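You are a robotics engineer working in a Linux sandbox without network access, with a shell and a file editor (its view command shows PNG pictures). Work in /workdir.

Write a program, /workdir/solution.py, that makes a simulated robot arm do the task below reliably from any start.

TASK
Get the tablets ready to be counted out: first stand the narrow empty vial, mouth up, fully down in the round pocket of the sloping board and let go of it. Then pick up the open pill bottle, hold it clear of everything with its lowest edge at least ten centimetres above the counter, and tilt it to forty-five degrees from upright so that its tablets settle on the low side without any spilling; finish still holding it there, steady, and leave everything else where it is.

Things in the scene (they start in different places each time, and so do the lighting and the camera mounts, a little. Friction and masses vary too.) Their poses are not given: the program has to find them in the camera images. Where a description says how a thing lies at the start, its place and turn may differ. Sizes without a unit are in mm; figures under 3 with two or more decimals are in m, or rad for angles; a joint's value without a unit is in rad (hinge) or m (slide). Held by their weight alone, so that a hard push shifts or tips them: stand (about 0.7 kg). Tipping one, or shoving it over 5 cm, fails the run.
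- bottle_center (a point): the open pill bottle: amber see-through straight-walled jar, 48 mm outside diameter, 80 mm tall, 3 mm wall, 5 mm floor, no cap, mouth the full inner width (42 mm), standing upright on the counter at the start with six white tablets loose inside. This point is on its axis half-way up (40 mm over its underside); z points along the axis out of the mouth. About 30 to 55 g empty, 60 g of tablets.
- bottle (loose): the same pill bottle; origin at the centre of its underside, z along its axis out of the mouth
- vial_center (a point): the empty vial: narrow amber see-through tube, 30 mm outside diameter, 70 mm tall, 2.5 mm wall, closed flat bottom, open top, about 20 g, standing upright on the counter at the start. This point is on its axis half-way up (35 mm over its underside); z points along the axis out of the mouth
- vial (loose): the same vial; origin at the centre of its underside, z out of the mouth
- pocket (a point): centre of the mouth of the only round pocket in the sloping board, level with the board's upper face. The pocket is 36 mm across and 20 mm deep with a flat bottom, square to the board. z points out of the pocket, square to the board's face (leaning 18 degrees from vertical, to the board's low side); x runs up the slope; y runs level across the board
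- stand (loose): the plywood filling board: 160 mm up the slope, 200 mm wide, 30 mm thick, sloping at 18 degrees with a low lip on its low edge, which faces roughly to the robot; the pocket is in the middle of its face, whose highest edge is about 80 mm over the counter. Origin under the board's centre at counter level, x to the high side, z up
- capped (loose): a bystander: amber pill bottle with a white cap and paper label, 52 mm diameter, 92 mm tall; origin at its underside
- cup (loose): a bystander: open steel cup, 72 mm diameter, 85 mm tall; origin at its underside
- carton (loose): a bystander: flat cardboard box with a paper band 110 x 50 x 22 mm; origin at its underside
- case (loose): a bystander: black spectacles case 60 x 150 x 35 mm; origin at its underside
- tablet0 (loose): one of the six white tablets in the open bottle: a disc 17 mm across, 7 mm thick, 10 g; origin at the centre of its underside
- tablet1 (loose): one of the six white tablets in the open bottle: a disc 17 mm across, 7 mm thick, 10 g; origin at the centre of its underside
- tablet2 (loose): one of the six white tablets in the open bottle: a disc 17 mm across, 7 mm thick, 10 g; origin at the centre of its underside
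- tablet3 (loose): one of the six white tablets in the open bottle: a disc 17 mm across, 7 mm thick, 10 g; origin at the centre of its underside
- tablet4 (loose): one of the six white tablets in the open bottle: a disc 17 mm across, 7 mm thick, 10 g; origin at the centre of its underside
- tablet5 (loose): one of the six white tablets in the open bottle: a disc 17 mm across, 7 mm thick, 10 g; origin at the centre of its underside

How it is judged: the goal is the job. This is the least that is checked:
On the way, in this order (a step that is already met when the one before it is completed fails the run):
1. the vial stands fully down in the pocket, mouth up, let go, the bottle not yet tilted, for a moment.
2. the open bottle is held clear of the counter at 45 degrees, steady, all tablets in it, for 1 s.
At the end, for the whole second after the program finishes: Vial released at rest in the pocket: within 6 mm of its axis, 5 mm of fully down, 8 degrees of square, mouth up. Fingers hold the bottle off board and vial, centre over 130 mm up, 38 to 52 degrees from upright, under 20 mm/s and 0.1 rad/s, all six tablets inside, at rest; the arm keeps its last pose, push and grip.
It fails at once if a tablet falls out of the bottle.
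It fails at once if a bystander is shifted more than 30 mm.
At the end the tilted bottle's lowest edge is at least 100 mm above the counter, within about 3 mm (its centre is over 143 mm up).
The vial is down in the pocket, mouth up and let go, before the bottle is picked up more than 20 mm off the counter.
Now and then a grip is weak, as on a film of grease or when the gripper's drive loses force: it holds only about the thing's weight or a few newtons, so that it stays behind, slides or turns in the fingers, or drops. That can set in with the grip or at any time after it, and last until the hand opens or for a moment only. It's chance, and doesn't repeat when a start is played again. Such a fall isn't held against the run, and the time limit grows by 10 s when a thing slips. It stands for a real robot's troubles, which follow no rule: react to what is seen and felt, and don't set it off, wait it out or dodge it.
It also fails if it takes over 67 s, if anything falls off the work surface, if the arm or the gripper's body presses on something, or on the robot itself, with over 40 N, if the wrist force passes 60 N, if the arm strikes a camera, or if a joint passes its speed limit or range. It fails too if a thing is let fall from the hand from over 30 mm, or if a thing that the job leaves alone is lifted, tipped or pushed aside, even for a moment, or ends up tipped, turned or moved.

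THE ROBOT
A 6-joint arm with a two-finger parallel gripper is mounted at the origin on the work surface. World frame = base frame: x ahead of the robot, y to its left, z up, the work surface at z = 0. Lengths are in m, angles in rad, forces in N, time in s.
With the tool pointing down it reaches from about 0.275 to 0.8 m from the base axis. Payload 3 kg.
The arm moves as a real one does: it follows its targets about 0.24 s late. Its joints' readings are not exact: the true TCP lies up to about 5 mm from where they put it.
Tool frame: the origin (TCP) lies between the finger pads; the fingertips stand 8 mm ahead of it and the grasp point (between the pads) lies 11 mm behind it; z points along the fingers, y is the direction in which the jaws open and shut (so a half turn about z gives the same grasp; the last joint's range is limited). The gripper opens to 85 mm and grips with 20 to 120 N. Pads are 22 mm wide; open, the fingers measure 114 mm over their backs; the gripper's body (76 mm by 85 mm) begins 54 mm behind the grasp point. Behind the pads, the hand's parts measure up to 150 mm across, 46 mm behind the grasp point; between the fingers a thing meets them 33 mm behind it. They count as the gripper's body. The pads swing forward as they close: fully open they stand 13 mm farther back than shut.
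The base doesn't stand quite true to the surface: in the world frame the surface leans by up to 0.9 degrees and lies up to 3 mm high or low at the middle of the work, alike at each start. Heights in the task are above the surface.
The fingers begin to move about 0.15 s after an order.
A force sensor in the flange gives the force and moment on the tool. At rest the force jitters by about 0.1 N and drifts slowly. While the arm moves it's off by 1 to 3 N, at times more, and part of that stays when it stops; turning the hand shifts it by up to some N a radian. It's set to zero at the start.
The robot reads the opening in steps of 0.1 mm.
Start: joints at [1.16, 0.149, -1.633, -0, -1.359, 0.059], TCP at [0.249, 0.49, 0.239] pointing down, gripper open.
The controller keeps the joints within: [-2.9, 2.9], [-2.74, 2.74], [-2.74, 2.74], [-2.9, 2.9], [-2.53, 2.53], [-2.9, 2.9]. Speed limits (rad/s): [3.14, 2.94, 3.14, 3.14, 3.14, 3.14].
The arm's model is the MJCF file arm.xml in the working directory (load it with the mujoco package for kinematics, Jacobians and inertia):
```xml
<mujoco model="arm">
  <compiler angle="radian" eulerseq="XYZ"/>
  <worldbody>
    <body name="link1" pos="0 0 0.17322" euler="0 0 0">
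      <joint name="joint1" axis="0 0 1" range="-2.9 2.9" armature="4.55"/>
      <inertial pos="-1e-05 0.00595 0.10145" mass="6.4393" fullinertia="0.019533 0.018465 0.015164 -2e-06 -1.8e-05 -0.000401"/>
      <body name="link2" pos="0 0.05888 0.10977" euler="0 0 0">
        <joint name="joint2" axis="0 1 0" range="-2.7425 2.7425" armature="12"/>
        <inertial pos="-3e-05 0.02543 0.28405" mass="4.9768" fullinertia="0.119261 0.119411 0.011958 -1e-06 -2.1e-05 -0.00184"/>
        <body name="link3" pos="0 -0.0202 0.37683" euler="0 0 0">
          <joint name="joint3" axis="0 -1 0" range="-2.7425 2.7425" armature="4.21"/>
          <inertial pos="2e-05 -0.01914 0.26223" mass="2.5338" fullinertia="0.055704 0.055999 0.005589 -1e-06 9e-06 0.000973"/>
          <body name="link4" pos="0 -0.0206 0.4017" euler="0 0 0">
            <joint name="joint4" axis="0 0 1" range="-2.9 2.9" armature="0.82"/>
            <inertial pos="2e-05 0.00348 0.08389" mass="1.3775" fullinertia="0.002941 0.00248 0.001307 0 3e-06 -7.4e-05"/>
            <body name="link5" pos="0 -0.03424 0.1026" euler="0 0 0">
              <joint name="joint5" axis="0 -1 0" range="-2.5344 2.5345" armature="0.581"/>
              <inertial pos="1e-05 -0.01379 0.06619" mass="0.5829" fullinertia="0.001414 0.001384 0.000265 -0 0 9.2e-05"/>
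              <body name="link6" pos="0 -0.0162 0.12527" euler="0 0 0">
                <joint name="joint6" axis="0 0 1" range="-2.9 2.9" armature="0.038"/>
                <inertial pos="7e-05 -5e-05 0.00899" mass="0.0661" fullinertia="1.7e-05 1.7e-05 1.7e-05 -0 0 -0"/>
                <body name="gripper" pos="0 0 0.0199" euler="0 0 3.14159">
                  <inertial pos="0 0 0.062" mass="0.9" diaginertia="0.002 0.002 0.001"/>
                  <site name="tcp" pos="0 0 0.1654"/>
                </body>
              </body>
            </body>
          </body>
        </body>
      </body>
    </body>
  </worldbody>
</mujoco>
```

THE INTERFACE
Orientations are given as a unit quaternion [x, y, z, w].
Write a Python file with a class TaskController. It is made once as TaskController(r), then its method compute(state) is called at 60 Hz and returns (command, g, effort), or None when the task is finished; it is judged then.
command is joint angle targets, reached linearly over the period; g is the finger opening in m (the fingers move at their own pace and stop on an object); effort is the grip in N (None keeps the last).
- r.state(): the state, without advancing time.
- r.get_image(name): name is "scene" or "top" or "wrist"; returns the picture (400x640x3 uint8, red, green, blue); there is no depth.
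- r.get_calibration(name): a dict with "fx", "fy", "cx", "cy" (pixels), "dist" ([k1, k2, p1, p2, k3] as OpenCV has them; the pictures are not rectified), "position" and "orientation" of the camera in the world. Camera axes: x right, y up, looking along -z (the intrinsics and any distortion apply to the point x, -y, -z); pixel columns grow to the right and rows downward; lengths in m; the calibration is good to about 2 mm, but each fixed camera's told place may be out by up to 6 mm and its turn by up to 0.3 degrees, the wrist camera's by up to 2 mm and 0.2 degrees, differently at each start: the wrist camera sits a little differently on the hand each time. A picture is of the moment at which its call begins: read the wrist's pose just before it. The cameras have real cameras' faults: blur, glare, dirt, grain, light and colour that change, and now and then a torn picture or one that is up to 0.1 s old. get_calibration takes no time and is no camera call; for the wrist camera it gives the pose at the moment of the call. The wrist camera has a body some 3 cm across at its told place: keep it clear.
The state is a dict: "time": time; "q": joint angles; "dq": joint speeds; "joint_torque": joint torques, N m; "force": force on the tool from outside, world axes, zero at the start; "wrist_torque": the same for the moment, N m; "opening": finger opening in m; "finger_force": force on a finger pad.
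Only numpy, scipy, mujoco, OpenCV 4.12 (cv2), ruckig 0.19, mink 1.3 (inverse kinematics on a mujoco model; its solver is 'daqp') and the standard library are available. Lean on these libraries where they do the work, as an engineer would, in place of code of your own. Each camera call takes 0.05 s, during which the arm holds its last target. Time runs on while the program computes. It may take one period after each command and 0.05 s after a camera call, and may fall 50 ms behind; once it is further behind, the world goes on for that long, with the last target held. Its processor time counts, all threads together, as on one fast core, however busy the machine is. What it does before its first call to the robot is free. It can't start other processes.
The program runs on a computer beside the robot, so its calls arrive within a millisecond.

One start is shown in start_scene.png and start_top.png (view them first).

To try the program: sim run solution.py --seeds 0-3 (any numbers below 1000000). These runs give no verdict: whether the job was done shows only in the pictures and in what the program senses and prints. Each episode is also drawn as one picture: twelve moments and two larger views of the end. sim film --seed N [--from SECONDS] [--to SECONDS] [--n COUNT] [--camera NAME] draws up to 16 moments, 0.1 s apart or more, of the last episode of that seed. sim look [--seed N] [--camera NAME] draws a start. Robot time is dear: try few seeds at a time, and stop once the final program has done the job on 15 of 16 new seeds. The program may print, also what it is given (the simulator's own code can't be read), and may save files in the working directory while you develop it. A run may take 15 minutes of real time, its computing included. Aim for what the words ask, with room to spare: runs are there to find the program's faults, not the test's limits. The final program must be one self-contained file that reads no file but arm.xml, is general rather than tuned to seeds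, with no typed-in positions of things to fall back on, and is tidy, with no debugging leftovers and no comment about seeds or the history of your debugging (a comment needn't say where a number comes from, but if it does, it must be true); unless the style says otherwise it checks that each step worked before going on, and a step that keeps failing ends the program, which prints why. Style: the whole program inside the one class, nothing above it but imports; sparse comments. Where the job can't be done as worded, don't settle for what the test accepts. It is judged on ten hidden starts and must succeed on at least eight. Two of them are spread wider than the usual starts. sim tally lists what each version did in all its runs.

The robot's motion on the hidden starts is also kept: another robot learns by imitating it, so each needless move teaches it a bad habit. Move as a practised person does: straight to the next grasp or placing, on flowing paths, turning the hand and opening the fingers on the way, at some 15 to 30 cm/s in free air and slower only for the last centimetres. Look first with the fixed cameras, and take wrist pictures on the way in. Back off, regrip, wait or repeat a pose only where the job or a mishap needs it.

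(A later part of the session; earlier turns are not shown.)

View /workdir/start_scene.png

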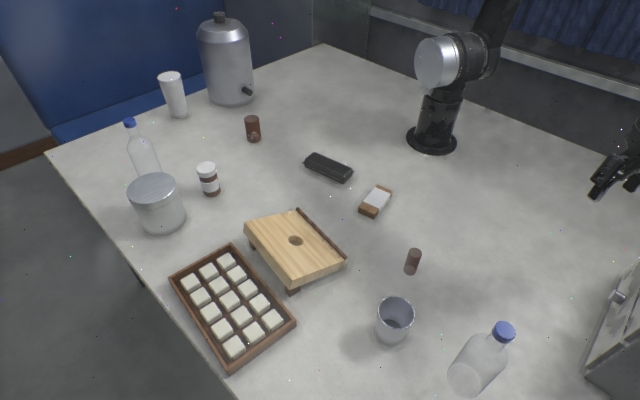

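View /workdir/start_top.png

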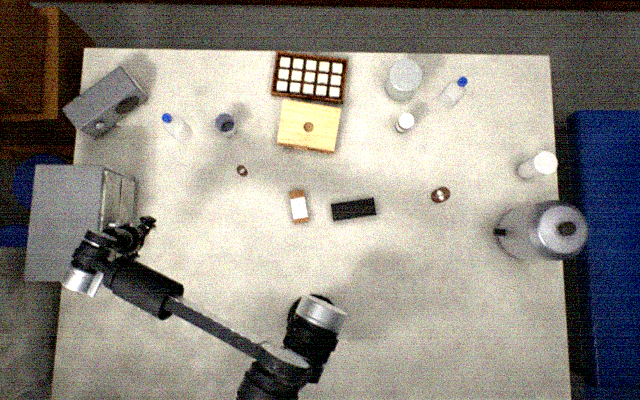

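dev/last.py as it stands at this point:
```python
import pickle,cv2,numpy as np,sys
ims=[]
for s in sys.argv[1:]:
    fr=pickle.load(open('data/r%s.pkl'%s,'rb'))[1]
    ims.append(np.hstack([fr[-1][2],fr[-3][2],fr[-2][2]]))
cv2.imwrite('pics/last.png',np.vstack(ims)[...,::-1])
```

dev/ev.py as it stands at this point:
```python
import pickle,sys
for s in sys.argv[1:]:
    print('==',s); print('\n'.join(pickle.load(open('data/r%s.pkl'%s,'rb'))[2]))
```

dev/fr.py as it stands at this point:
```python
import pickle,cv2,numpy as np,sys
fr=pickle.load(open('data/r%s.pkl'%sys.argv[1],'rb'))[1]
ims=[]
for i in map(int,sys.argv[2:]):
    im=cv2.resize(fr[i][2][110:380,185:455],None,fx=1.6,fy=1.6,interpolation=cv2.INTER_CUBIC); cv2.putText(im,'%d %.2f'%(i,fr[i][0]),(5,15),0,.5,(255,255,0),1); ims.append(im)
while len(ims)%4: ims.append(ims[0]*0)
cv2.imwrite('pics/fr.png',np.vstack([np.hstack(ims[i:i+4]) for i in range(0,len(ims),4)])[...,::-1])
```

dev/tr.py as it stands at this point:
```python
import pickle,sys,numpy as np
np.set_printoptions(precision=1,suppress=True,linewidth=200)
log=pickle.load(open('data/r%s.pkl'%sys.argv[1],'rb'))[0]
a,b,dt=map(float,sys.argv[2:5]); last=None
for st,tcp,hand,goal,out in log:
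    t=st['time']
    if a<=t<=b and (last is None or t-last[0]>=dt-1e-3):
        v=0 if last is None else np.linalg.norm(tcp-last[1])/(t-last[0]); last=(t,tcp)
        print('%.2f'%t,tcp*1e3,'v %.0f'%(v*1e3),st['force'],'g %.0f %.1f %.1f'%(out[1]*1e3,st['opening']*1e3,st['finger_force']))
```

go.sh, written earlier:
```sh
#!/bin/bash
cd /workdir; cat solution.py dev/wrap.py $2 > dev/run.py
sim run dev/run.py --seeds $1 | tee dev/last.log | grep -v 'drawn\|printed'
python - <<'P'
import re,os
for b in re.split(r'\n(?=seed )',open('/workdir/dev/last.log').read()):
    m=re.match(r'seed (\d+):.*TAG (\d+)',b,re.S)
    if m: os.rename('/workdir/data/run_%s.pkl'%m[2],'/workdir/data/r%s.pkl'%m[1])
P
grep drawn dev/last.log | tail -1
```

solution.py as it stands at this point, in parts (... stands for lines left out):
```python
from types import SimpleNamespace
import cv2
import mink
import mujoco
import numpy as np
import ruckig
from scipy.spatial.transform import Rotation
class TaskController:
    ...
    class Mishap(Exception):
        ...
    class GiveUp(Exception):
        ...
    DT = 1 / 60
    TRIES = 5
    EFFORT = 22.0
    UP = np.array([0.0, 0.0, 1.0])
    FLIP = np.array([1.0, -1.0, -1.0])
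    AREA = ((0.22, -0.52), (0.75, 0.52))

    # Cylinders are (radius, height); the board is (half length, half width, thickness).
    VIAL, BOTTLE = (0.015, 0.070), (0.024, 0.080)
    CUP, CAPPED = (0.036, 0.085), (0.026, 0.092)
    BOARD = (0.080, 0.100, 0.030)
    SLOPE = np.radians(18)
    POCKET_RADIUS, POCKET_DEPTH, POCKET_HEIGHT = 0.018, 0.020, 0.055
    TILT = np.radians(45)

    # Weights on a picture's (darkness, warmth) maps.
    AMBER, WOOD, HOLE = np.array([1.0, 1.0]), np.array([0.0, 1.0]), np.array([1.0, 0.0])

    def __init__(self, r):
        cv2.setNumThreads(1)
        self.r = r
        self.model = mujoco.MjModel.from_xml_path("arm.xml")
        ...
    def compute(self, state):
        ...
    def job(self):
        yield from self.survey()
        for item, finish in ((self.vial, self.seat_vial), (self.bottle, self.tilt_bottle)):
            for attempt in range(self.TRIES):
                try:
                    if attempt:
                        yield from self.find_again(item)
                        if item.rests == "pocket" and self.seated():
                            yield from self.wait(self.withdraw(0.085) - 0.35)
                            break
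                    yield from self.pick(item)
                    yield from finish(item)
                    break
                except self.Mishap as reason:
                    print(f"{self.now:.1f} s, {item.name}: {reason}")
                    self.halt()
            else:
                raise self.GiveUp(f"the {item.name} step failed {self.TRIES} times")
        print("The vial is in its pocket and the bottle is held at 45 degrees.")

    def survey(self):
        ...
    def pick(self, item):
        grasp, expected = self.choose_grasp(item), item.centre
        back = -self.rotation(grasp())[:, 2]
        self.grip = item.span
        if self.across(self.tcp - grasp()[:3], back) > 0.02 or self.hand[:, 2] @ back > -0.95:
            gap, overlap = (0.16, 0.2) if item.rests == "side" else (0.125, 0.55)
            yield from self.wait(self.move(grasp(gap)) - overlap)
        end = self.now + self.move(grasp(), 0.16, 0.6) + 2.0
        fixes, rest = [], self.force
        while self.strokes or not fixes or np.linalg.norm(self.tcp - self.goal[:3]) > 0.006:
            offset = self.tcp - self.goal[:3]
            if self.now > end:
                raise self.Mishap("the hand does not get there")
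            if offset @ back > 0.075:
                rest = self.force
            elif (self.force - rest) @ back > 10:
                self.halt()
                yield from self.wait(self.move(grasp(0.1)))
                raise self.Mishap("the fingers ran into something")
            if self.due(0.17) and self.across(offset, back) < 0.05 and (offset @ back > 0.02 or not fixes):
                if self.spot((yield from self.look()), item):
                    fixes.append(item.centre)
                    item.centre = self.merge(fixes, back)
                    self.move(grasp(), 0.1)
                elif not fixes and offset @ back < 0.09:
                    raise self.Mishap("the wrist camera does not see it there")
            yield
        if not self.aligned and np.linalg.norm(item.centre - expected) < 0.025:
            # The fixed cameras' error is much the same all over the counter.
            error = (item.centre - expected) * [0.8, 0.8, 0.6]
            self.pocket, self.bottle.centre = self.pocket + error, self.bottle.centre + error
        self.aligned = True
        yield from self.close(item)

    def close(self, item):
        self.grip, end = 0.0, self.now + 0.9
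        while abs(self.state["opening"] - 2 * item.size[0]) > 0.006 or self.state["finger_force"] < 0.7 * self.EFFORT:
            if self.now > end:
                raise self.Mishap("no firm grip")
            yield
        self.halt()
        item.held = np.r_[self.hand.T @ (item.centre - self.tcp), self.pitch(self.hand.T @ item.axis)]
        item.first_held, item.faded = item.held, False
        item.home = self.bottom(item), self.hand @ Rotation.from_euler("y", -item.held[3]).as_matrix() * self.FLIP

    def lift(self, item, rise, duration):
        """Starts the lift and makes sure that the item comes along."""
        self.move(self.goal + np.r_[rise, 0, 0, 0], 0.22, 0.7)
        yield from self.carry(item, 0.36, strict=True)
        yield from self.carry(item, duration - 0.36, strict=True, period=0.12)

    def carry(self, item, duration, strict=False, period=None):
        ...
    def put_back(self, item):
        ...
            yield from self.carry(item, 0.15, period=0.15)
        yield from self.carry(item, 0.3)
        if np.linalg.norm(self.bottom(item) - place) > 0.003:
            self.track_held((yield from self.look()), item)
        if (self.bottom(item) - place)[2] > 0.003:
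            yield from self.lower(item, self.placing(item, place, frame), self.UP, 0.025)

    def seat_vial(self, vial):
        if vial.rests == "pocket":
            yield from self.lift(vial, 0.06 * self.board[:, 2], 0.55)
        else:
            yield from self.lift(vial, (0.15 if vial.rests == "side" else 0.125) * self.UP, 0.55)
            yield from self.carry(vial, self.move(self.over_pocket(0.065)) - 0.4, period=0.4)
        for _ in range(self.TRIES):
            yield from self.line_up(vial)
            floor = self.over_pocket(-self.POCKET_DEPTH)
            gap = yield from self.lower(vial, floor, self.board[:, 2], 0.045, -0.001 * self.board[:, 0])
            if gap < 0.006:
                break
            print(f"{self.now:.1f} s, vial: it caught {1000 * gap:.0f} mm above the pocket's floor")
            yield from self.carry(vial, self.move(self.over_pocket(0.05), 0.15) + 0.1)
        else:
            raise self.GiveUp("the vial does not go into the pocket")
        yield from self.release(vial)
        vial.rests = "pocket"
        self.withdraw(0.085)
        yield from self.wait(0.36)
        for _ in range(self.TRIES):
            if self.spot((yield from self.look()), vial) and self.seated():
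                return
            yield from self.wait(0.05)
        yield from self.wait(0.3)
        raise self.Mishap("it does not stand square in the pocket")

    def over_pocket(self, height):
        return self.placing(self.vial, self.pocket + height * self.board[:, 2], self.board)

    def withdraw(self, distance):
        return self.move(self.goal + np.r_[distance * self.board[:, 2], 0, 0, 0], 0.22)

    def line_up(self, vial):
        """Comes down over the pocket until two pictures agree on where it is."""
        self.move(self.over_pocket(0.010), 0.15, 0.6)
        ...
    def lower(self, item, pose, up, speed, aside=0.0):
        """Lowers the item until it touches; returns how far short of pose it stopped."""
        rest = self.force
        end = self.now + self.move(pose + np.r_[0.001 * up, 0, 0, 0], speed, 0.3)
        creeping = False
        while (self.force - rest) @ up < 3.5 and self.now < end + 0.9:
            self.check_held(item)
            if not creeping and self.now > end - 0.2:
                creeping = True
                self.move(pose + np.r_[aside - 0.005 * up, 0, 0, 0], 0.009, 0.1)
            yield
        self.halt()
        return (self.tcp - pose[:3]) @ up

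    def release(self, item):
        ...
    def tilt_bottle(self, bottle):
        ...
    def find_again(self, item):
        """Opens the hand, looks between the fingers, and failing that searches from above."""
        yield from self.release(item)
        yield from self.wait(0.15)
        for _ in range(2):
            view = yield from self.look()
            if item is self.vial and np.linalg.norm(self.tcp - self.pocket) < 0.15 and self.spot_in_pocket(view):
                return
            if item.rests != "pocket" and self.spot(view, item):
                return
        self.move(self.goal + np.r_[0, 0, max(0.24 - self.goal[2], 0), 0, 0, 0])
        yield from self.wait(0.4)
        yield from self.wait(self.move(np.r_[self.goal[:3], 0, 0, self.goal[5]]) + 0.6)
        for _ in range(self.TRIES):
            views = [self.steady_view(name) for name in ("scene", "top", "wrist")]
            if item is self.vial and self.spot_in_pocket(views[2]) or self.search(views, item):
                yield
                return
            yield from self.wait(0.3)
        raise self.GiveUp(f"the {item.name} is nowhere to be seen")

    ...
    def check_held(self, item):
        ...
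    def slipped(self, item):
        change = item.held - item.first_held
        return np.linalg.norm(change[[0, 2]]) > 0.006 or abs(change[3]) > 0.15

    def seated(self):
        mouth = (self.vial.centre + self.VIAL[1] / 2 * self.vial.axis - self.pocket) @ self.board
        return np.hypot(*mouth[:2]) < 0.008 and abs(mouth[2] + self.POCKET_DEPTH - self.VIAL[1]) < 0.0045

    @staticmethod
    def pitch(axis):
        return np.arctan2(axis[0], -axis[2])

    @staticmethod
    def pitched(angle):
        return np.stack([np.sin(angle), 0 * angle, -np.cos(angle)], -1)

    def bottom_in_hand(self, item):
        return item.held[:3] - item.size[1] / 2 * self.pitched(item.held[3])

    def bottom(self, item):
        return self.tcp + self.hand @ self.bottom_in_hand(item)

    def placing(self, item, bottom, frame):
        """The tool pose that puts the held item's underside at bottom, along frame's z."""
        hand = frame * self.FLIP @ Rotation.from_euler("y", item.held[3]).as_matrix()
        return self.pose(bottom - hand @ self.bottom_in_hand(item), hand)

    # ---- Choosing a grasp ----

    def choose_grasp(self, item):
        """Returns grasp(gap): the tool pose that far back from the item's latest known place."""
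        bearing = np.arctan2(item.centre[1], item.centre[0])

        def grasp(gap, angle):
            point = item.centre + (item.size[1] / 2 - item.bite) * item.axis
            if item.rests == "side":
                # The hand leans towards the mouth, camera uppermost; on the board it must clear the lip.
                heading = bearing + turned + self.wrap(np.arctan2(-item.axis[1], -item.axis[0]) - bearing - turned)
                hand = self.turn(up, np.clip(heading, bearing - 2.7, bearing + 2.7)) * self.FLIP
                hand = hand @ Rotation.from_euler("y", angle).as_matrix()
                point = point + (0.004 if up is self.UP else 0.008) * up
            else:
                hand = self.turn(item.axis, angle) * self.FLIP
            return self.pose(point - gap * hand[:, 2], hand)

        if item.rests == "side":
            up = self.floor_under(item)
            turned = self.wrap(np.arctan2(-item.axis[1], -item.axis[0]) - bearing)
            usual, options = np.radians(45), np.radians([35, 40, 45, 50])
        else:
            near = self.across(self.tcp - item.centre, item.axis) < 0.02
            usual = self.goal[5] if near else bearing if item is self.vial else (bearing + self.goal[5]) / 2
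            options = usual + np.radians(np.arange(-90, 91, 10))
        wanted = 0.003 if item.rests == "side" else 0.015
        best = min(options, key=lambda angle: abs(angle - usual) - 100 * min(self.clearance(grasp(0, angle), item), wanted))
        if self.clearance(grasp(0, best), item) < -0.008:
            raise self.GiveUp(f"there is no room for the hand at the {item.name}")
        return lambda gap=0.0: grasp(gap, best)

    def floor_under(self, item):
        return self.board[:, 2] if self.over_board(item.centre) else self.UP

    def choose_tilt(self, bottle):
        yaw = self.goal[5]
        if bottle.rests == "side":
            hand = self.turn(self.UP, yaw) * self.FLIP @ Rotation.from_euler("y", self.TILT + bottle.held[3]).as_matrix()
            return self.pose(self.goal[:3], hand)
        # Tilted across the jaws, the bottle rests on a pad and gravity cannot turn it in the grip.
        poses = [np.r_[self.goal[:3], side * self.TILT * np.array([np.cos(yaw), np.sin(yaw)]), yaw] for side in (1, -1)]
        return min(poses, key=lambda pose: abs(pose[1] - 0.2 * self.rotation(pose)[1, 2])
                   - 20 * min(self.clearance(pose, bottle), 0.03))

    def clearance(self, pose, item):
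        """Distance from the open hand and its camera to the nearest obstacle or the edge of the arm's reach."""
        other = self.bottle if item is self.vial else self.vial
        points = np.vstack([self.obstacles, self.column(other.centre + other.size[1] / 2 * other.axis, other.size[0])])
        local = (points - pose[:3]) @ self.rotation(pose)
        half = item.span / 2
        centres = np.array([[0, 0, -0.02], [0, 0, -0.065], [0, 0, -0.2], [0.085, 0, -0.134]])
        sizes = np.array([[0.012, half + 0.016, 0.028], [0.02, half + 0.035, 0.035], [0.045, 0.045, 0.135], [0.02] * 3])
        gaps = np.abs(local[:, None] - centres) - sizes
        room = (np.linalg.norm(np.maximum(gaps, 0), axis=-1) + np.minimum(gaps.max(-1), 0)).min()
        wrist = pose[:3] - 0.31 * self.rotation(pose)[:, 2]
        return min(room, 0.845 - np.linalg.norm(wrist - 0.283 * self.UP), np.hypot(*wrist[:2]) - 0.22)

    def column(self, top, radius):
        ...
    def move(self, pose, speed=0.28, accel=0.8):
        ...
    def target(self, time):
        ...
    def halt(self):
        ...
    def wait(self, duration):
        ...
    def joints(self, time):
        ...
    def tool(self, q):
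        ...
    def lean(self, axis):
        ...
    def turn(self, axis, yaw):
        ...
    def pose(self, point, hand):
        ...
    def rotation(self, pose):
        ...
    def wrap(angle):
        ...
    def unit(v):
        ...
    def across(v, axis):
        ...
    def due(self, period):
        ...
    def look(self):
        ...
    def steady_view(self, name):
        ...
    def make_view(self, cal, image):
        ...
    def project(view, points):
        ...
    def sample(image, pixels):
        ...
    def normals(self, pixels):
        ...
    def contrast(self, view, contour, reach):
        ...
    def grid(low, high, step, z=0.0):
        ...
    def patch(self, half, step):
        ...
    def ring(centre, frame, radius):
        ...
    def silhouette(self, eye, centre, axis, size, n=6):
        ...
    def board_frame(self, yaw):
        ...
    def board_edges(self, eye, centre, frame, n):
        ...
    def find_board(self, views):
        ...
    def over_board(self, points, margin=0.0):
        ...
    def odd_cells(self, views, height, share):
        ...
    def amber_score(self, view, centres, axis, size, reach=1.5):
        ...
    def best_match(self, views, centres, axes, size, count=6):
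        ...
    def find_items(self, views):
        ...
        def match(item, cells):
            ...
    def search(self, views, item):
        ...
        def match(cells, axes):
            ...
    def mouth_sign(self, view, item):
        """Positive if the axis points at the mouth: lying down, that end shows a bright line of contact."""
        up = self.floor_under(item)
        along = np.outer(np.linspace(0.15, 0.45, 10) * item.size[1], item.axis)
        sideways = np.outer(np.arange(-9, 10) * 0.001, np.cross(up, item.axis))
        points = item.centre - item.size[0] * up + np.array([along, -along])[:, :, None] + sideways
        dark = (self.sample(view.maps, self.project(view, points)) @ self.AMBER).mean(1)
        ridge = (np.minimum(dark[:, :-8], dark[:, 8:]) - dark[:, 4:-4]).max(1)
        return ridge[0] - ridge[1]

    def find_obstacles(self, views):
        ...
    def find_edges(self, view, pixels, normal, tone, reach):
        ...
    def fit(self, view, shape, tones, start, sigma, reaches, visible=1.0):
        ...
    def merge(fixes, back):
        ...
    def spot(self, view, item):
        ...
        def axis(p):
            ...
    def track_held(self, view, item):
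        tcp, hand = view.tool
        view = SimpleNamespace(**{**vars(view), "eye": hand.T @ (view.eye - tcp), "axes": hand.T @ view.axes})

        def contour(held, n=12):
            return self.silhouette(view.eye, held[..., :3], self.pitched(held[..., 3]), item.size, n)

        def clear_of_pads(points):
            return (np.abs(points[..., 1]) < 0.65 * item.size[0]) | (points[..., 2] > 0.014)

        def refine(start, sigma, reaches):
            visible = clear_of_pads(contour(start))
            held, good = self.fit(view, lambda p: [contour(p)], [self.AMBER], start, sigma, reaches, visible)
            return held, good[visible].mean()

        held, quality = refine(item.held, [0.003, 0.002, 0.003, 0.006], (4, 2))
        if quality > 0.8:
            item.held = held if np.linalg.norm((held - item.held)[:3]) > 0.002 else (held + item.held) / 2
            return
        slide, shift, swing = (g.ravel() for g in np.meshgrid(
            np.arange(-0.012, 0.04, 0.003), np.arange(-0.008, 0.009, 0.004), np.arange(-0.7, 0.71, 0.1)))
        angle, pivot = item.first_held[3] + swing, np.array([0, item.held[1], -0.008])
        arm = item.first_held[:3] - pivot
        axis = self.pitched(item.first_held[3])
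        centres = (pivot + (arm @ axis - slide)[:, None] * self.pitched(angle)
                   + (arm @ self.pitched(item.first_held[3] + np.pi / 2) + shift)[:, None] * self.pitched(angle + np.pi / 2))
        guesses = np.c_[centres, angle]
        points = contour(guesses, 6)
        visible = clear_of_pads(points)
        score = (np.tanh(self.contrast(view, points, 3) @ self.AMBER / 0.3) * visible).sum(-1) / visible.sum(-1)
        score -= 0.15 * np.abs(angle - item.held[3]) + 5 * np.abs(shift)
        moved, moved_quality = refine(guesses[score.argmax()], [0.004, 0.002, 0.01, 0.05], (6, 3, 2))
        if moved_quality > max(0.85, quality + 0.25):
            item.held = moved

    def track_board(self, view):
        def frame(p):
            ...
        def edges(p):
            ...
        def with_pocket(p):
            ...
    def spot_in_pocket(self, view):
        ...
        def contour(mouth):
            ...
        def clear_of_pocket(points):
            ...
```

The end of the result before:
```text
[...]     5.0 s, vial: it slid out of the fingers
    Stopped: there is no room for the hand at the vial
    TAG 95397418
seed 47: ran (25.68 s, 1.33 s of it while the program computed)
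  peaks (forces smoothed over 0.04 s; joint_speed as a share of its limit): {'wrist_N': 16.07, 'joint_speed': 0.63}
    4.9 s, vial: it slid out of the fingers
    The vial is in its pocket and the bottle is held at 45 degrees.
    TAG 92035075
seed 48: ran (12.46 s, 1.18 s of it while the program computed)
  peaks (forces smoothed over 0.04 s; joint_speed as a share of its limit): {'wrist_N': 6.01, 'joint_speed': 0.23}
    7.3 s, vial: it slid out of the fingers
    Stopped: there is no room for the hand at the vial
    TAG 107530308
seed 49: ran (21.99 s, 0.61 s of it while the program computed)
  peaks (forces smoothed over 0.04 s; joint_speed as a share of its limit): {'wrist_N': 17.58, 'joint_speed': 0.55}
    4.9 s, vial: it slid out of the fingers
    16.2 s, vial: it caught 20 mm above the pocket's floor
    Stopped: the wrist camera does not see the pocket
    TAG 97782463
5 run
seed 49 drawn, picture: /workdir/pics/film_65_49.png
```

```bash
cd /workdir; python dev/last.py 46 48 49; python dev/ev.py 46 48 | grep 'MATCH\|spot' | tail -22; python dev/ev.py 49 | sed -n '10,70p'; python dev/ev.py 47 | grep -v held; sim film --seed 49 --from 4.5 --to 19 --n 16 --camera wrist
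```

View /workdir/pics/last.png

```text
2.13 spot vial True [435.  311.9  32. ] [  0.   0. 100.] #3 q=1.00 tcp [429.9 323.  153.3]
2.33 spot vial True [435.1 311.8  32.3] [  0.   0. 100.] #4 q=1.00 tcp [436.  314.6 118.2]
2.53 spot vial True [435.2 311.9  32.9] [  0.   0. 100.] #5 q=1.00 tcp [436.3 312.8  85.4]
5.58 spot vial False [435.2 311.9  32.9] [  0.   0. 100.] #10 q=0.00 tcp [513.9 151.7 165.8]
5.65 spot vial False [435.2 311.9  32.9] [  0.   0. 100.] #11 q=0.00 tcp [513.9 152.2 166. ]
7.25 MATCH 0.35 [540.  270.   26.2] [  0.   0. 100.] #14
7.25 MATCH 0.99 [522.  269.    6.2] [70.7 70.7  0. ] #14
7.25 MATCH 0.45 [ 626.7 -149.    50.5] [94.8  7.2 31.2] #14
7.25 spot vial True [523.5 269.7   7.6] [68.3 73.   0. ] #14 q=0.29,1.00 tcp [514.1 151.7 240.2]
0.00 MATCH 1.00 [ 542.5 -418.3   35. ] [  0.   0. 100.] #1
0.00 MATCH 0.99 [408.2 331.8  40. ] [  0.   0. 100.] #1
4.24 spot vial True [ 535.9 -417.2   25.2] [  0.   0. 100.] #2 q=0.83,0.97,1.00 tcp [ 529.6 -374.   171.3]
4.44 spot vial True [ 535.1 -417.    22.3] [  0.   0. 100.] #3 q=1.00 tcp [ 536.7 -404.2  149.7]
4.64 spot vial True [ 534.3 -416.3   20.5] [  0.   0. 100.] #4 q=1.00 tcp [ 541.5 -416.2  118.3]
4.84 spot vial True [ 534.3 -416.4   21.3] [  0.   0. 100.] #5 q=1.00 tcp [ 539.2 -418.1   81.7]
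5.04 spot vial True [ 534.6 -416.7   22.1] [  0.   0. 100.] #6 q=0.98 tcp [ 536.  -417.    49.7]
7.89 spot vial False [ 534.6 -416.7   22.1] [  0.   0. 100.] #11 q=0.00 tcp [ 515.4 -268.4  157.2]
7.96 spot vial False [ 534.6 -416.7   22.1] [  0.   0. 100.] #12 q=0.00 tcp [ 515.4 -268.7  157.5]
9.53 MATCH 0.58 [ 412.4 -190.6   30.8] [  0.   0. 100.] #15
9.53 MATCH 0.93 [ 611.6 -414.4   10.8] [100.   0.   0.] #15
9.53 MATCH 0.43 [459.3 -77.4  48.2] [-12.   99.3   0.9] #15
9.53 spot vial True [ 608.5 -410.6   -0.8] [99.6 -9.4  0. ] #15 q=0.43,1.00 tcp [ 515.2 -269.5  240.1]
3.67 held [-0.3  0.6  8.   1.3] #6 q=1.00
3.82 held [-0.4  1.   8.4  1.7] #7 q=1.00
4.23 held [-0.3  1.2  8.4  2.1] #8 q=1.00
4.65 held [-0.3  1.2  8.4  2.1] #9 q=0.04,0.32
5.48 spot vial False [447.7 240.6  34.6] [  0.   0. 100.] #10 q=0.25 tcp [462.7 104.9 164.9]
5.55 spot vial False [447.7 240.6  34.6] [  0.   0. 100.] #11 q=0.25 tcp [462.7 105.2 165. ]
7.13 board True [512.7 -77.2  45.9] #14 q=0.88,0.96 off [ 11.9 184.4 154.6]
7.13 MATCH 0.52 [488.2 272.3  25.9] [  0.   0. 100.] #14
7.13 MATCH 0.96 [490.  274.    5.9] [70.7 70.7  0. ] #14
7.13 MATCH 0.59 [448.8  -4.   44.2] [17.5 98.1  8. ] #14
7.13 spot vial True [491.5 274.3  10. ] [75.5 65.5  0. ] #14 q=0.14,1.00 tcp [462.8 105.3 240.2]
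10.46 spot vial True [491.9 271.7  14.8] [75.6 65.4  0. ] #15 q=1.00 tcp [552.3 339.  146.1]
10.66 spot vial True [492.3 271.8  15.4] [75.6 65.5  0. ] #16 q=1.00 tcp [557.1 353.8 137.6]
10.86 spot vial True [492.3 271.9  15.6] [75.5 65.6  0. ] #17 q=0.98 tcp [555.5 354.2 132.3]
11.06 spot vial True [492.4 272.   15.6] [75.6 65.5  0. ] #18 q=0.98 tcp [546.  344.3 115.8]
11.26 spot vial True [492.3 271.8  14.9] [75.6 65.4  0. ] #19 q=0.98 tcp [533.7 331.6  94.7]
11.46 spot vial True [492.5 272.   15.1] [75.6 65.5  0. ] #20 q=0.98 tcp [521.9 315.3  70.9]
11.66 spot vial True [492.5 272.1  15.3] [75.7 65.3  0. ] #21 q=0.98 tcp [510.  298.8  46.6]
11.96 close
12.32 closed [   2.8    1.2    8.  -872.3]
12.71 held [   2.8    1.2    8.  -872.3] #22 q=0.54,0.62
12.86 held [   2.8    1.2    8.  -872.3] #23 q=0.54,0.69
13.28 held [   2.8    1.2    8.  -872.3] #24 q=0.50,0.69
13.69 held [   2.8    1.2    8.  -872.3] #25 q=0.46,0.62
14.12 held [   2.8    1.2    8.  -872.3] #26 q=0.42,0.50
14.54 held [   2.8    1.2    8.  -872.3] #27 q=0.62,0.62
15.06 held [   2.8    1.2    8.  -872.3] #28 q=0.54,0.58
15.06 board True [511.3 -74.4  49.6] #28 q=0.60,0.61 off [ 8.4 23.8 69.4]
15.22 held [   2.8    1.2    8.  -872.3] #29 q=0.38,0.61
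15.22 board True [512.1 -74.3  50.1] #29 q=0.60,0.64 off [ 3.   6.1 65.7]
15.39 held [   2.8    1.2    8.  -872.3] #30 q=0.58,0.75
15.39 board True [512.2 -74.4  50.2] #30 q=0.62,0.64 off [ 0.7 -1.7 54.5]
15.56 held [   2.8    1.2    8.  -872.3] #31 q=0.58,0.69
15.56 board True [511.8 -74.5  49.9] #31 q=0.67,0.58 off [ 1.3 -1.1 34.5]
15.62 lower
16.24 GAP 19.9
17.06 held [   2.8    1.2    8.  -872.3] #32 q=0.19,0.62
17.06 board False [511.8 -74.5  50. ] #32 q=0.62,0.43 off [ 1.3  0.5 45.9]
17.23 held [   2.8    1.2    8.  -872.3] #33 q=0.69,0.83
17.23 board False [511.8 -74.5  50. ] #33 q=0.62,0.44 off [ 0.3  0.7 48.6]
17.41 held [   16.6     1.6    -2.8 -1367.4] #34 q=0.58,0.92
17.41 board False [511.8 -74.5  50. ] #34 q=0.62,0.42 off [33.9  0.3 49.2]
17.96 board False [511.8 -74.5  50. ] #35 q=0.62,0.44 off [29.1 -3.2 21.2]
18.14 board False [511.8 -74.5  50. ] #36 q=0.58,0.40 off [24.1 -3.6 18.8]
18.32 board False [511.8 -74.5  50. ] #37 q=0.56,0.42 off [18.6 -3.5 18. ]
18.49 board False [511.8 -74.5  50. ] #38 q=0.52,0.33 off [13.3 -3.5 17.9]
18.68 board False [511.8 -74.5  50. ] #39 q=0.44,0.35 off [ 7.4 -3.4 18.1]
18.86 board False [511.8 -74.5  50. ] #40 q=0.31,0.24 off [ 1.8 -3.4 18.2]
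19.04 board False [511.8 -74.5  50. ] #41 q=0.54,0.36 off [-0.2 -1.8 18.9]
19.21 board False [511.8 -74.5  50. ] #42 q=0.56,0.35 off [ 0.1 -0.6 19.9]
19.39 board False [511.8 -74.5  50. ] #43 q=0.52,0.36 off [ 0.2 -0.1 20.1]
19.57 board False [511.8 -74.5  50. ] #44 q=0.50,0.36 off [ 0.  0. 20.]
19.74 board False [511.8 -74.5  50. ] #45 q=0.56,0.33 off [ 0.  0. 20.]
19.93 board False [511.8 -74.5  50. ] #46 q=0.46,0.35 off [ 0.  0. 20.]
20.11 board False [511.8 -74.5  50. ] #47 q=0.50,0.36 off [ 0.  0. 20.]
20.29 board False [511.8 -74.5  50. ] #48 q=0.52,0.36 off [ 0.  0. 20.]
20.46 board False [511.8 -74.5  50. ] #49 q=0.44,0.35 off [ 0.  0. 20.]
== 47
0.00 MATCH 0.99 [512.6 370.6  35. ] [  0.   0. 100.] #1
0.00 MATCH 0.98 [ 450.4 -305.7   40. ] [  0.   0. 100.] #1
2.04 spot vial True [509.8 364.9  30.3] [  0.   0. 100.] #2 q=0.83,1.00,1.00 tcp [471.8 387.7 173.8]
2.24 spot vial True [509.2 365.3  30.9] [  0.   0. 100.] #3 q=1.00 tcp [500.9 374.4 145.9]
2.44 spot vial True [509.1 365.4  31.3] [  0.   0. 100.] #4 q=1.00 tcp [512.6 372.1 115.7]
2.64 spot vial True [509.2 365.5  31.7] [  0.   0. 100.] #5 q=1.00 tcp [511.6 368.2  81. ]
2.94 close
3.33 closed [-0.4  0.   7.8  1. ]
5.51 spot vial False [509.2 365.5  31.7] [  0.   0. 100.] #10 q=0.40 tcp [513.6 237.1 164.4]
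5.58 spot vial False [509.2 365.5  31.7] [  0.   0. 100.] #11 q=0.40 tcp [513.5 237.6 164.6]
7.11 board True [547.7 -87.1  45.1] #14 q=0.79,0.78 off [-59.9 307.6 178.7]
7.11 MATCH 0.71 [455.2 404.8  25.1] [  0.   0. 100.] #14
7.11 MATCH 0.96 [456.9 402.9   5.1] [-86.6  50.    0. ] #14
7.11 MATCH 0.59 [ 486.2 -102.    45.5] [24.  97.1  0.2] #14
7.11 spot vial True [459.1 403.1   7.6] [-82.6  56.4   0. ] #14 q=0.57,1.00 tcp [513.3 238.4 240. ]
10.03 spot vial True [467.4 397.3  10.8] [-82.3  56.8   0. ] #15 q=1.00 tcp [385.8 433.2 140.1]
10.23 spot vial True [467.8 397.3  12.9] [-82.2  56.9   0. ] #16 q=1.00 tcp [368.4 458.1 126.4]
10.43 spot vial True [467.9 397.3  13.3] [-82.3  56.9   0. ] #17 q=1.00 tcp [368.6 462.3 120.4]
10.63 spot vial True [467.6 397.5  13.6] [-82.3  56.9   0. ] #18 q=1.00 tcp [384.4 457.  109.1]
10.83 spot vial True [467.5 397.9  13.7] [-82.3  56.7   0. ] #19 q=1.00 tcp [404.4 441.4  87. ]
11.03 spot vial True [467.2 398.2  14. ] [-82.3  56.9   0. ] #20 q=1.00 tcp [423.5 428.2  64.6]
11.23 spot vial True [467.  398.7  14.3] [-82.3  56.9   0. ] #21 q=1.00 tcp [441.8 415.7  42.3]
11.50 close
11.88 closed [   2.     0.2    8.3 -785.3]
14.67 board True [545.4 -79.7  48.3] #28 q=0.62,0.67 off [-6.2 17.  67. ]
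14.83 board True [545.1 -79.4  48.5] #29 q=0.62,0.61 off [-1.3 -0.6 53.8]
15.00 board True [544.6 -79.1  48.3] #30 q=0.79,0.62 off [-0.2 -5.3 36.3]
15.17 board True [544.9 -79.3  48.6] #31 q=0.85,0.65 off [-0.5 -3.6 19.2]
15.33 board True [545.  -79.3  48.5] #32 q=0.85,0.68 off [-0.5 -3.3 12.6]
15.50 board True [544.9 -79.3  48.5] #33 q=0.88,0.67 off [-0.4 -2.2 11.1]
15.65 lower
16.72 GAP 2.7
17.38 board True [545.2 -80.   48.4] #34 q=0.83,0.76 off [  0.7   1.5 -15.3]
17.38 spot vial True [538.9 -78.5  62.5] [-35.1   7.6  93.3] #34 q=0.96 tcp [547.1 -78.6  76.1]
17.38 SEATED True [-3.6  0.4 50.3] #34 q=
18.70 spot bottle True [ 441.7 -314.5   30. ] [  0.   0. 100.] #35 q=1.00 tcp [ 461.7 -268.   160.1]
18.90 spot bottle True [ 442.4 -314.4   30.9] [  0.   0. 100.] #36 q=1.00 tcp [ 452.8 -296.9  140.6]
19.10 spot bottle True [ 441.6 -314.1   29. ] [  0.   0. 100.] #37 q=1.00 tcp [ 450.2 -306.5  111.7]
19.30 spot bottle True [ 442.5 -314.3   30.3] [  0.   0. 100.] #38 q=0.94 tcp [ 446.9 -310.4   76.5]
19.60 close
19.97 closed [-0.3 -0.   7.8  0.7]
picture: /workdir/pics/part_2_49.png
```

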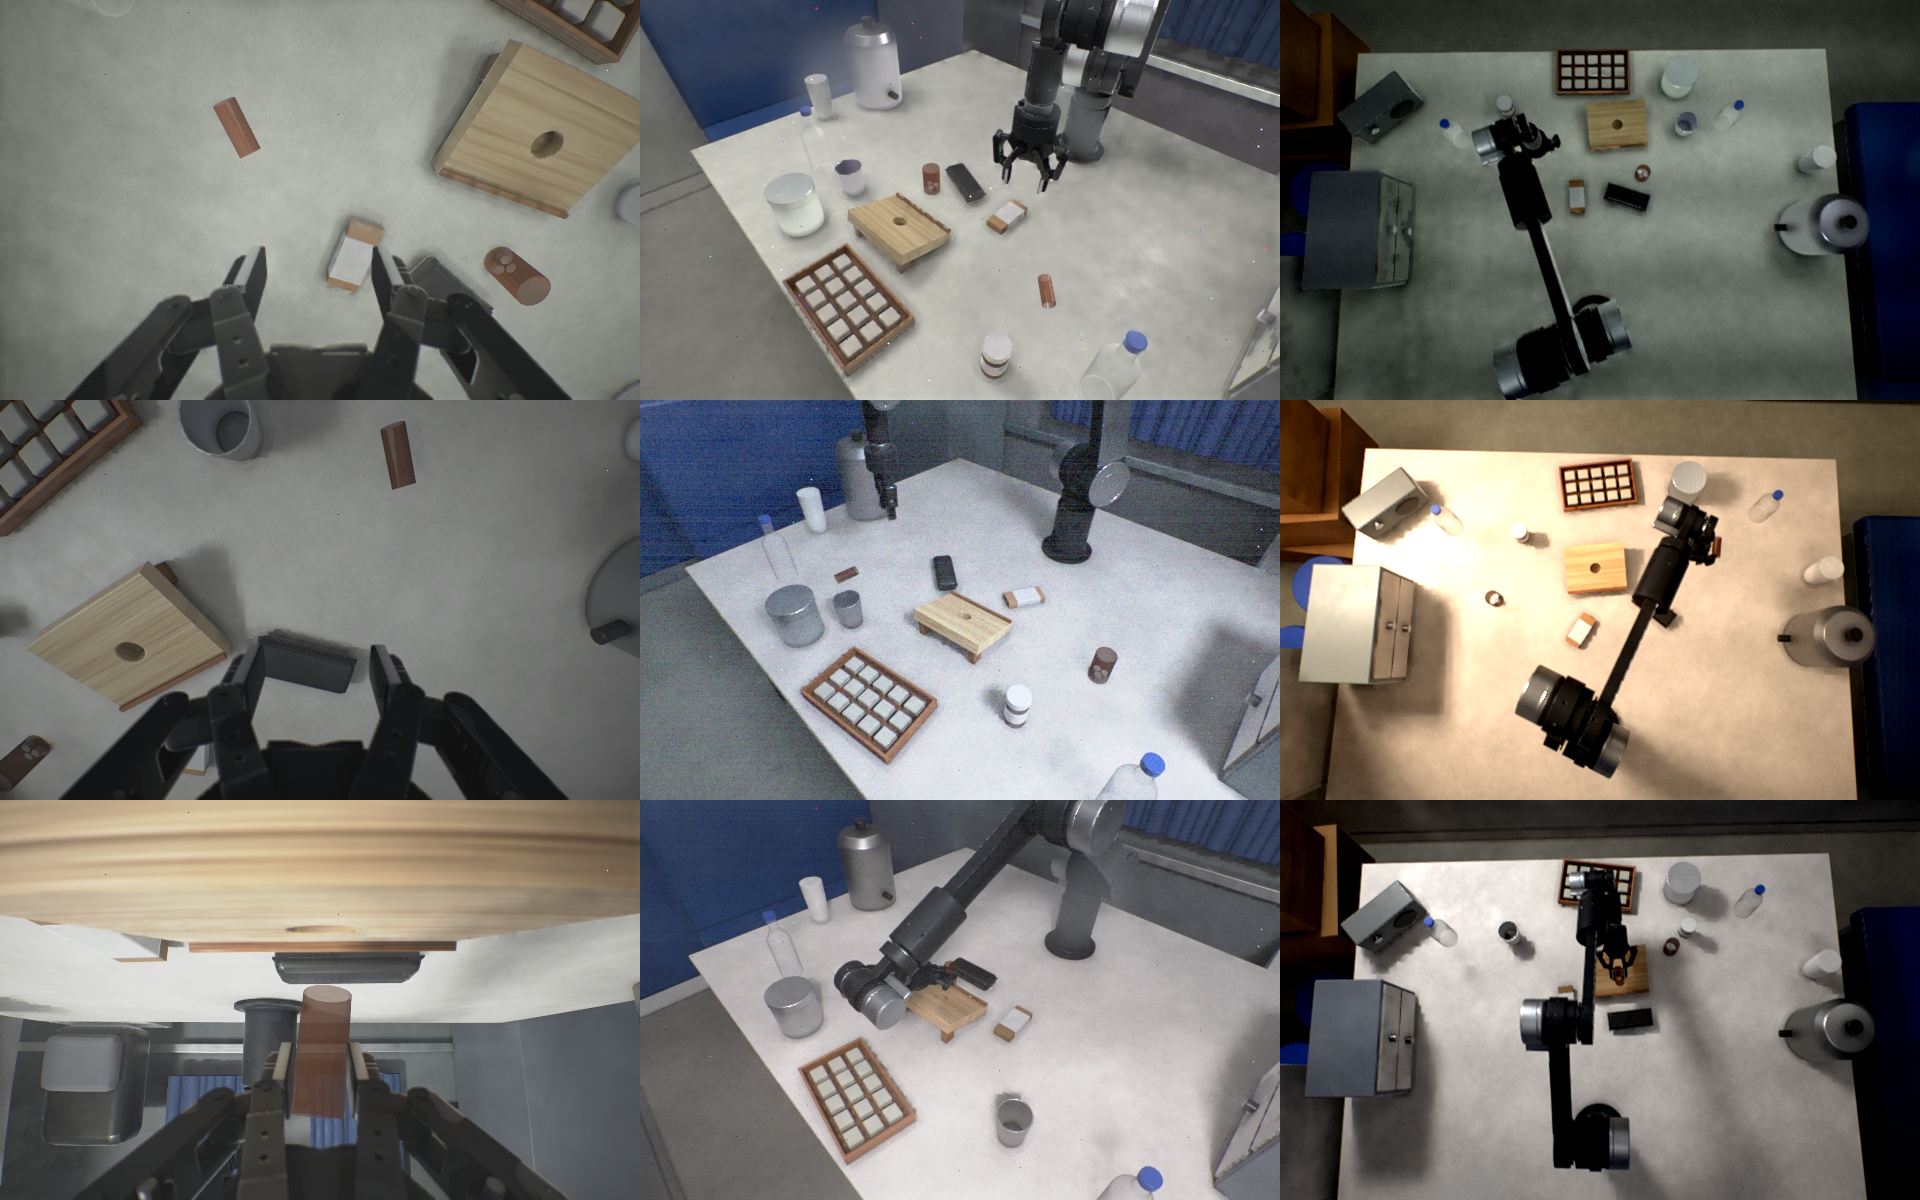

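```bash
cd /workdir; python dev/fr.py 49 19 21 22 23 26 29 32 34;  python dev/tr.py 49 11.4 13 .1
```

View /workdir/pics/fr.png

```text
11.41 [524.8 319.5  76.8] v 0 [ 1.5  1.7 -0.8] g 60 60.1 0.0
11.53 [518.  309.8  62.8] v 157 [1.9 1.8 0.2] g 60 60.1 0.0
11.62 [512.  301.5  50.5] v 160 [ 3.   1.5 -1. ] g 60 60.1 0.0
11.72 [506.2 293.7  39. ] v 150 [ 1.9  1.9 -0.1] g 60 60.1 0.0
11.82 [501.3 287.2  29.4] v 126 [ 1.2  1.3 -0.8] g 60 60.1 0.0
11.93 [498.4 282.7  23.2] v 81 [ 0.8  1.4 -0. ] g 60 60.1 0.0
12.03 [497.6 280.   20.8] v 38 [ 1.9  1.  -0.5] g 0 60.1 0.0
12.12 [497.5 278.6  20.1] v 15 [ 1.8  1.  -1.4] g 0 58.6 0.0
12.22 [497.6 277.9  19.7] v 8 [ 1.7  0.7 -0. ] g 0 44.3 0.0
12.32 [497.7 277.3  19.6] v 7 [1.6 0.1 3.4] g 0 29.8 23.7
12.43 [497.8 276.8  19.7] v 5 [1.8 0.9 0.1] g 0 29.8 23.3
12.53 [498.  276.5  19.8] v 4 [ 2.2  0.6 -0.9] g 0 29.8 23.3
12.62 [498.4 276.5  20.8] v 11 [ 1.6  0.5 -1.2] g 0 29.8 23.3
12.78 [499.2 277.1  29.2] v 57 [ 1.2  0.2 -2. ] g 0 29.8 23.3
12.93 [498.7 276.3  52.2] v 153 [ 0.9  1.4 -2.2] g 0 29.8 23.3
```

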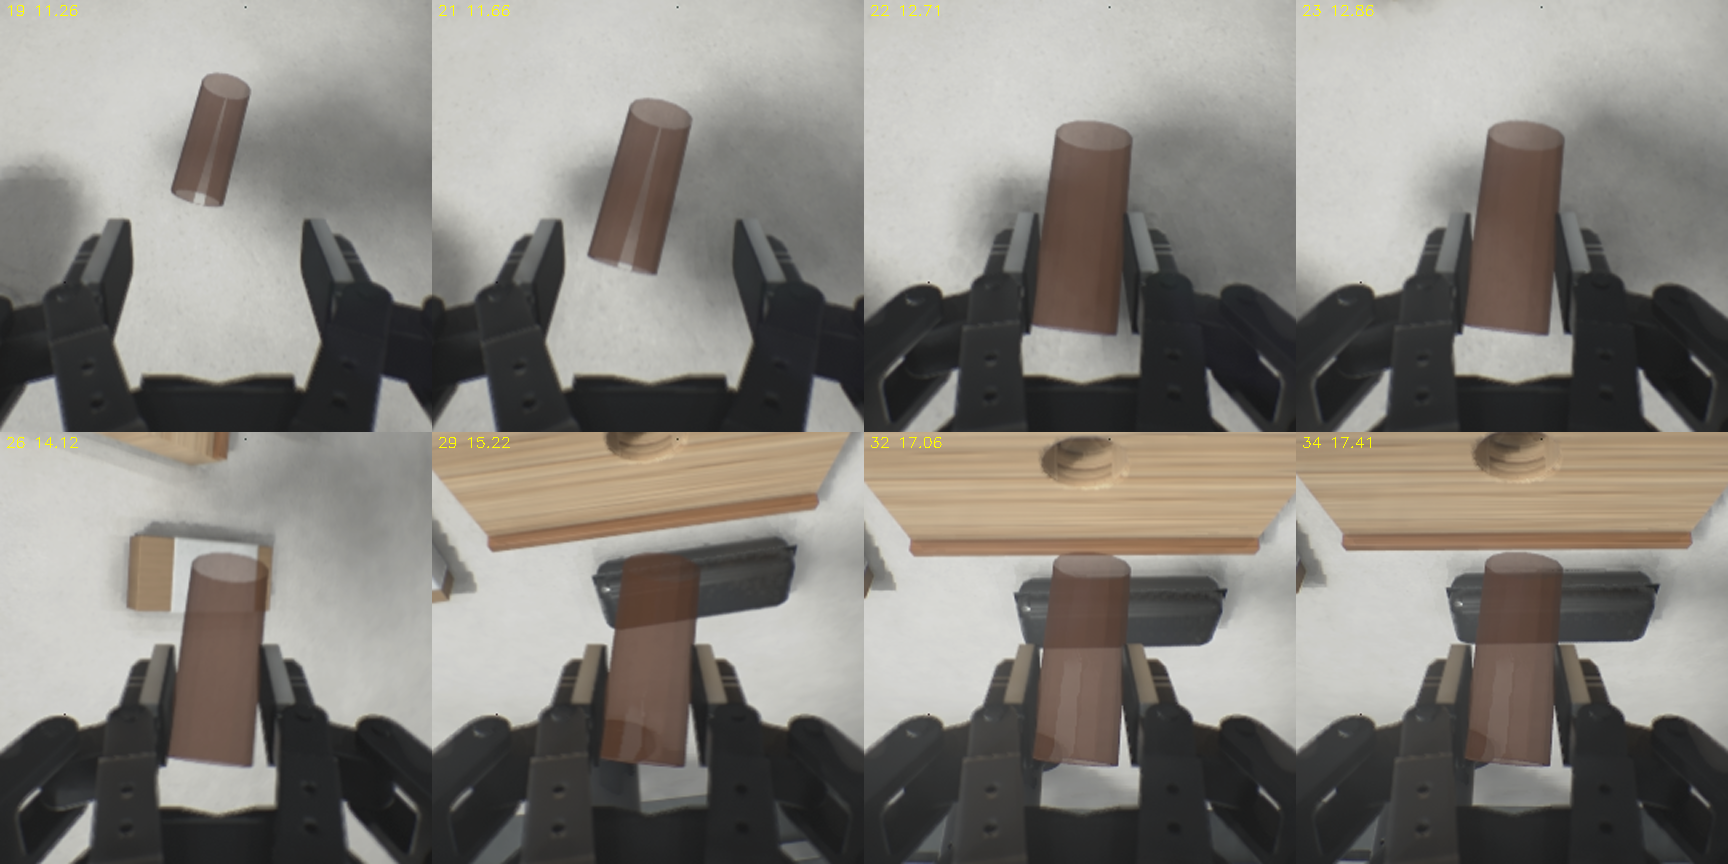

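```bash
cd /workdir; python - <<'E'
s=open('solution.py').read()
def rep(a,b,n=1):
    global s
    assert s.count(a)==n,(a,s.count(a)); s=s.replace(a,b)
def between(a,b,new):
    global s
    i=s.index(a); j=s.index(b,i) if b else len(s); s=s[:i]+new+s[j:]
between("    def choose_grasp","    def choose_tilt",'''    def choose_grasp(self, item):
        """Returns grasp(gap): the tool pose that far back from the item's latest known place."""
        if item.rests == "side":
            # Leaning towards the mouth, the hand can stand the item up; from straight above it can only turn it.
            options = [(1, 45), (1, 40), (1, 50), (1, 0), (-1, 0)]

            def pose(option):
                return self.lying_grasp(item, item.centre, option[0] * item.axis, np.radians(option[1]))

            def cost(option):
                return (abs(option[1] - 45) / 45 + 0.1 * abs(pose(option)[5] - self.goal[5])
                        - 500 * min(self.clearance(pose(option), item), 0.002))
        else:
            bearing = np.arctan2(item.centre[1], item.centre[0])
            near = self.across(self.tcp - item.centre, item.axis) < 0.02
            usual = self.goal[5] if near else bearing if item is self.vial else (bearing + self.goal[5]) / 2
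            options = usual + np.radians(np.arange(-90, 91, 10))

            def pose(yaw):
                point = item.centre + (item.size[1] / 2 - item.bite) * item.axis
                return self.pose(point, self.turn(item.axis, yaw) * self.FLIP)

            def cost(yaw):
                return abs(yaw - usual) - 100 * min(self.clearance(pose(yaw), item), 0.015)

        best = min(options, key=cost)
        if self.clearance(pose(best), item) < -0.008:
            raise self.GiveUp(f"there is no room for the hand at the {item.name}")
        return lambda gap=0.0: self.shifted(pose(best), -gap * self.rotation(pose(best))[:, 2])

    def lying_grasp(self, item, centre, axis, lean):
        up = self.floor_under(centre)
        hand = self.pitch_hand(self.turn(up, np.arctan2(-axis[1], -axis[0])) * self.FLIP, lean)
        # The fingertips must clear the counter, and on the board also its lip.
        height = 0.004 * (lean > 0) + 0.004 * self.over_board(centre)
        return self.pose(centre + (item.size[1] / 2 - item.bite) * axis + height * up, hand)

    def floor_under(self, point):
        return self.board[:, 2] if self.over_board(point) else self.UP

''')
rep("self.floor_under(item)","self.floor_under(item.centre)",2)
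rep("""        return min(room, 0.845 - np.linalg.norm(wrist - 0.283 * self.UP), np.hypot(*wrist[:2]) - 0.22)
""","""        twist = abs(pose[5] - np.arctan2(pose[1], pose[0]))
        return min(room, 0.845 - np.linalg.norm(wrist - 0.283 * self.UP), np.hypot(*wrist[:2]) - 0.22, 0.2 * (2.6 - twist))
""")
rep("""                    yield from self.pick(item)
                    yield from finish""","""                    yield from self.pick(item)
                    if abs(item.held[3]) > self.MAX_PITCH:
                        yield from self.lay_out(item)
                        yield from self.pick(item)
                    yield from finish""")
rep("    TILT = np.radians(45)\n","    TILT = np.radians(45)\n    MAX_PITCH = 1.0  # of a held item against the fingers; with more, the camera would touch the board\n")
rep("""    def seat_vial""",'''    def lay_out(self, item):
        """Lays an awkwardly lying item where it first stood, turned so that the leaning hand can take it."""
        centre = item.start + (item.size[0] - item.size[1] / 2) * self.UP

        def pose(yaw):
            hand = self.turn(self.UP, yaw) * self.FLIP
            return self.pose(centre - hand @ item.held[:3], hand)

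        def axis(yaw):
            return self.rotation(pose(yaw)) @ self.pitched(np.sign(item.held[3]) * np.pi / 2)

        def cost(yaw):
            poses = pose(yaw), self.lying_grasp(item, centre, axis(yaw), np.pi / 4)
            return abs(yaw - self.goal[5]) - 500 * min(0.01, *(self.clearance(p, item) for p in poses))

        yaw = min(np.arctan2(centre[1], centre[0]) + np.arange(-2.5, 2.6, 0.25), key=cost)
        yield from self.lift(item, 0.125 * self.UP, 0.55)
        yield from self.carry(item, self.move(self.shifted(pose(yaw), 0.125 * self.UP)) - 0.2)
        yield from self.carry(item, self.move(self.shifted(pose(yaw), 0.015 * self.UP), 0.2) + 0.1)
        yield from self.lower(item, pose(yaw), self.UP, 0.025)
        yield from self.release(item)
        item.centre, item.axis = centre, axis(yaw)
        yield from self.wait(self.move(self.shifted(self.goal, 0.12 * self.UP)) - 0.25)

    def seat_vial''')
rep("""        self.halt()
        item.held = np.r_""","""        self.halt()
        if item.held is None:
            item.start = item.centre
        item.held = np.r_""")
rep("""    def over_pocket(self, height):
""","""    def over_pocket(self, height):
        if abs(self.vial.held[3]) > self.MAX_PITCH:
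            raise self.GiveUp("the vial lies too far across the fingers to be put in")
""")
rep("self.goal + np.r_[rise, 0, 0, 0]","self.shifted(self.goal, rise)")
rep("self.goal + np.r_[distance * self.board[:, 2], 0, 0, 0]","self.shifted(self.goal, distance * self.board[:, 2])")
rep("pose + np.r_[0.001 * up, 0, 0, 0]","self.shifted(pose, 0.001 * up)")
rep("pose + np.r_[aside - 0.005 * up, 0, 0, 0]","self.shifted(pose, aside - 0.005 * up)")
rep("self.goal + np.r_[0, 0, max(0.24 - self.goal[2], 0), 0, 0, 0]","self.shifted(self.goal, max(0.24 - self.goal[2], 0) * self.UP)")
rep('self.hand @ Rotation.from_euler("y", -item.held[3]).as_matrix() * self.FLIP','self.pitch_hand(self.hand, -item.held[3]) * self.FLIP')
rep('frame * self.FLIP @ Rotation.from_euler("y", item.held[3]).as_matrix()','self.pitch_hand(frame * self.FLIP, item.held[3])')
rep('self.turn(self.UP, yaw) * self.FLIP @ Rotation.from_euler("y", self.TILT + bottle.held[3]).as_matrix()','self.pitch_hand(self.turn(self.UP, yaw) * self.FLIP, self.TILT + bottle.held[3])')
rep("""    @staticmethod
    def wrap""",'''    @staticmethod
    def pitch_hand(hand, angle):
        return hand @ Rotation.from_euler("y", angle).as_matrix()

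    @staticmethod
    def shifted(pose, offset):
        return pose + np.r_[offset, 0, 0, 0]

    @staticmethod
    def wrap''')
rep("np.arange(-0.7, 0.71, 0.1)","np.arange(-0.5, 0.51, 0.1)")
open('solution.py','w').write(s)
E
dev/go.sh 46-49 dev/drop.py
```

```text
seed 46: stopped at 19.49 s: the arm or the gripper's body pressed on something with over 40 N (arm wrist1 on drawerbox_c0) (19.49 s, 1.21 s of it while the program computed)
  peaks (forces smoothed over 0.04 s; joint_speed as a share of its limit): {'wrist_N': 18.13, 'joint_speed': 0.44}
    4.9 s, vial: it slid out of the fingers
seed 47: ran (25.28 s, 1.02 s of it while the program computed)
  peaks (forces smoothed over 0.04 s; joint_speed as a share of its limit): {'wrist_N': 15.68, 'joint_speed': 0.63}
    4.6 s, vial: it slid out of the fingers
    The vial is in its pocket and the bottle is held at 45 degrees.
    TAG 92035075
seed 48: ran (28.26 s, 1.21 s of it while the program computed)
  peaks (forces smoothed over 0.04 s; joint_speed as a share of its limit): {'wrist_N': 13.73, 'joint_speed': 0.65}
    7.3 s, vial: it slid out of the fingers
    The vial is in its pocket and the bottle is held at 45 degrees.
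    TAG 107530308
seed 49: ran (35.14 s, 1.07 s of it while the program computed)
  peaks (forces smoothed over 0.04 s; joint_speed as a share of its limit): {'wrist_N': 19.6, 'joint_speed': 0.58}
    4.9 s, vial: it slid out of the fingers
    The vial is in its pocket and the bottle is held at 45 degrees.
    TAG 97782463
4 run
seed 49 drawn, picture: /workdir/pics/film_69_49.png
```

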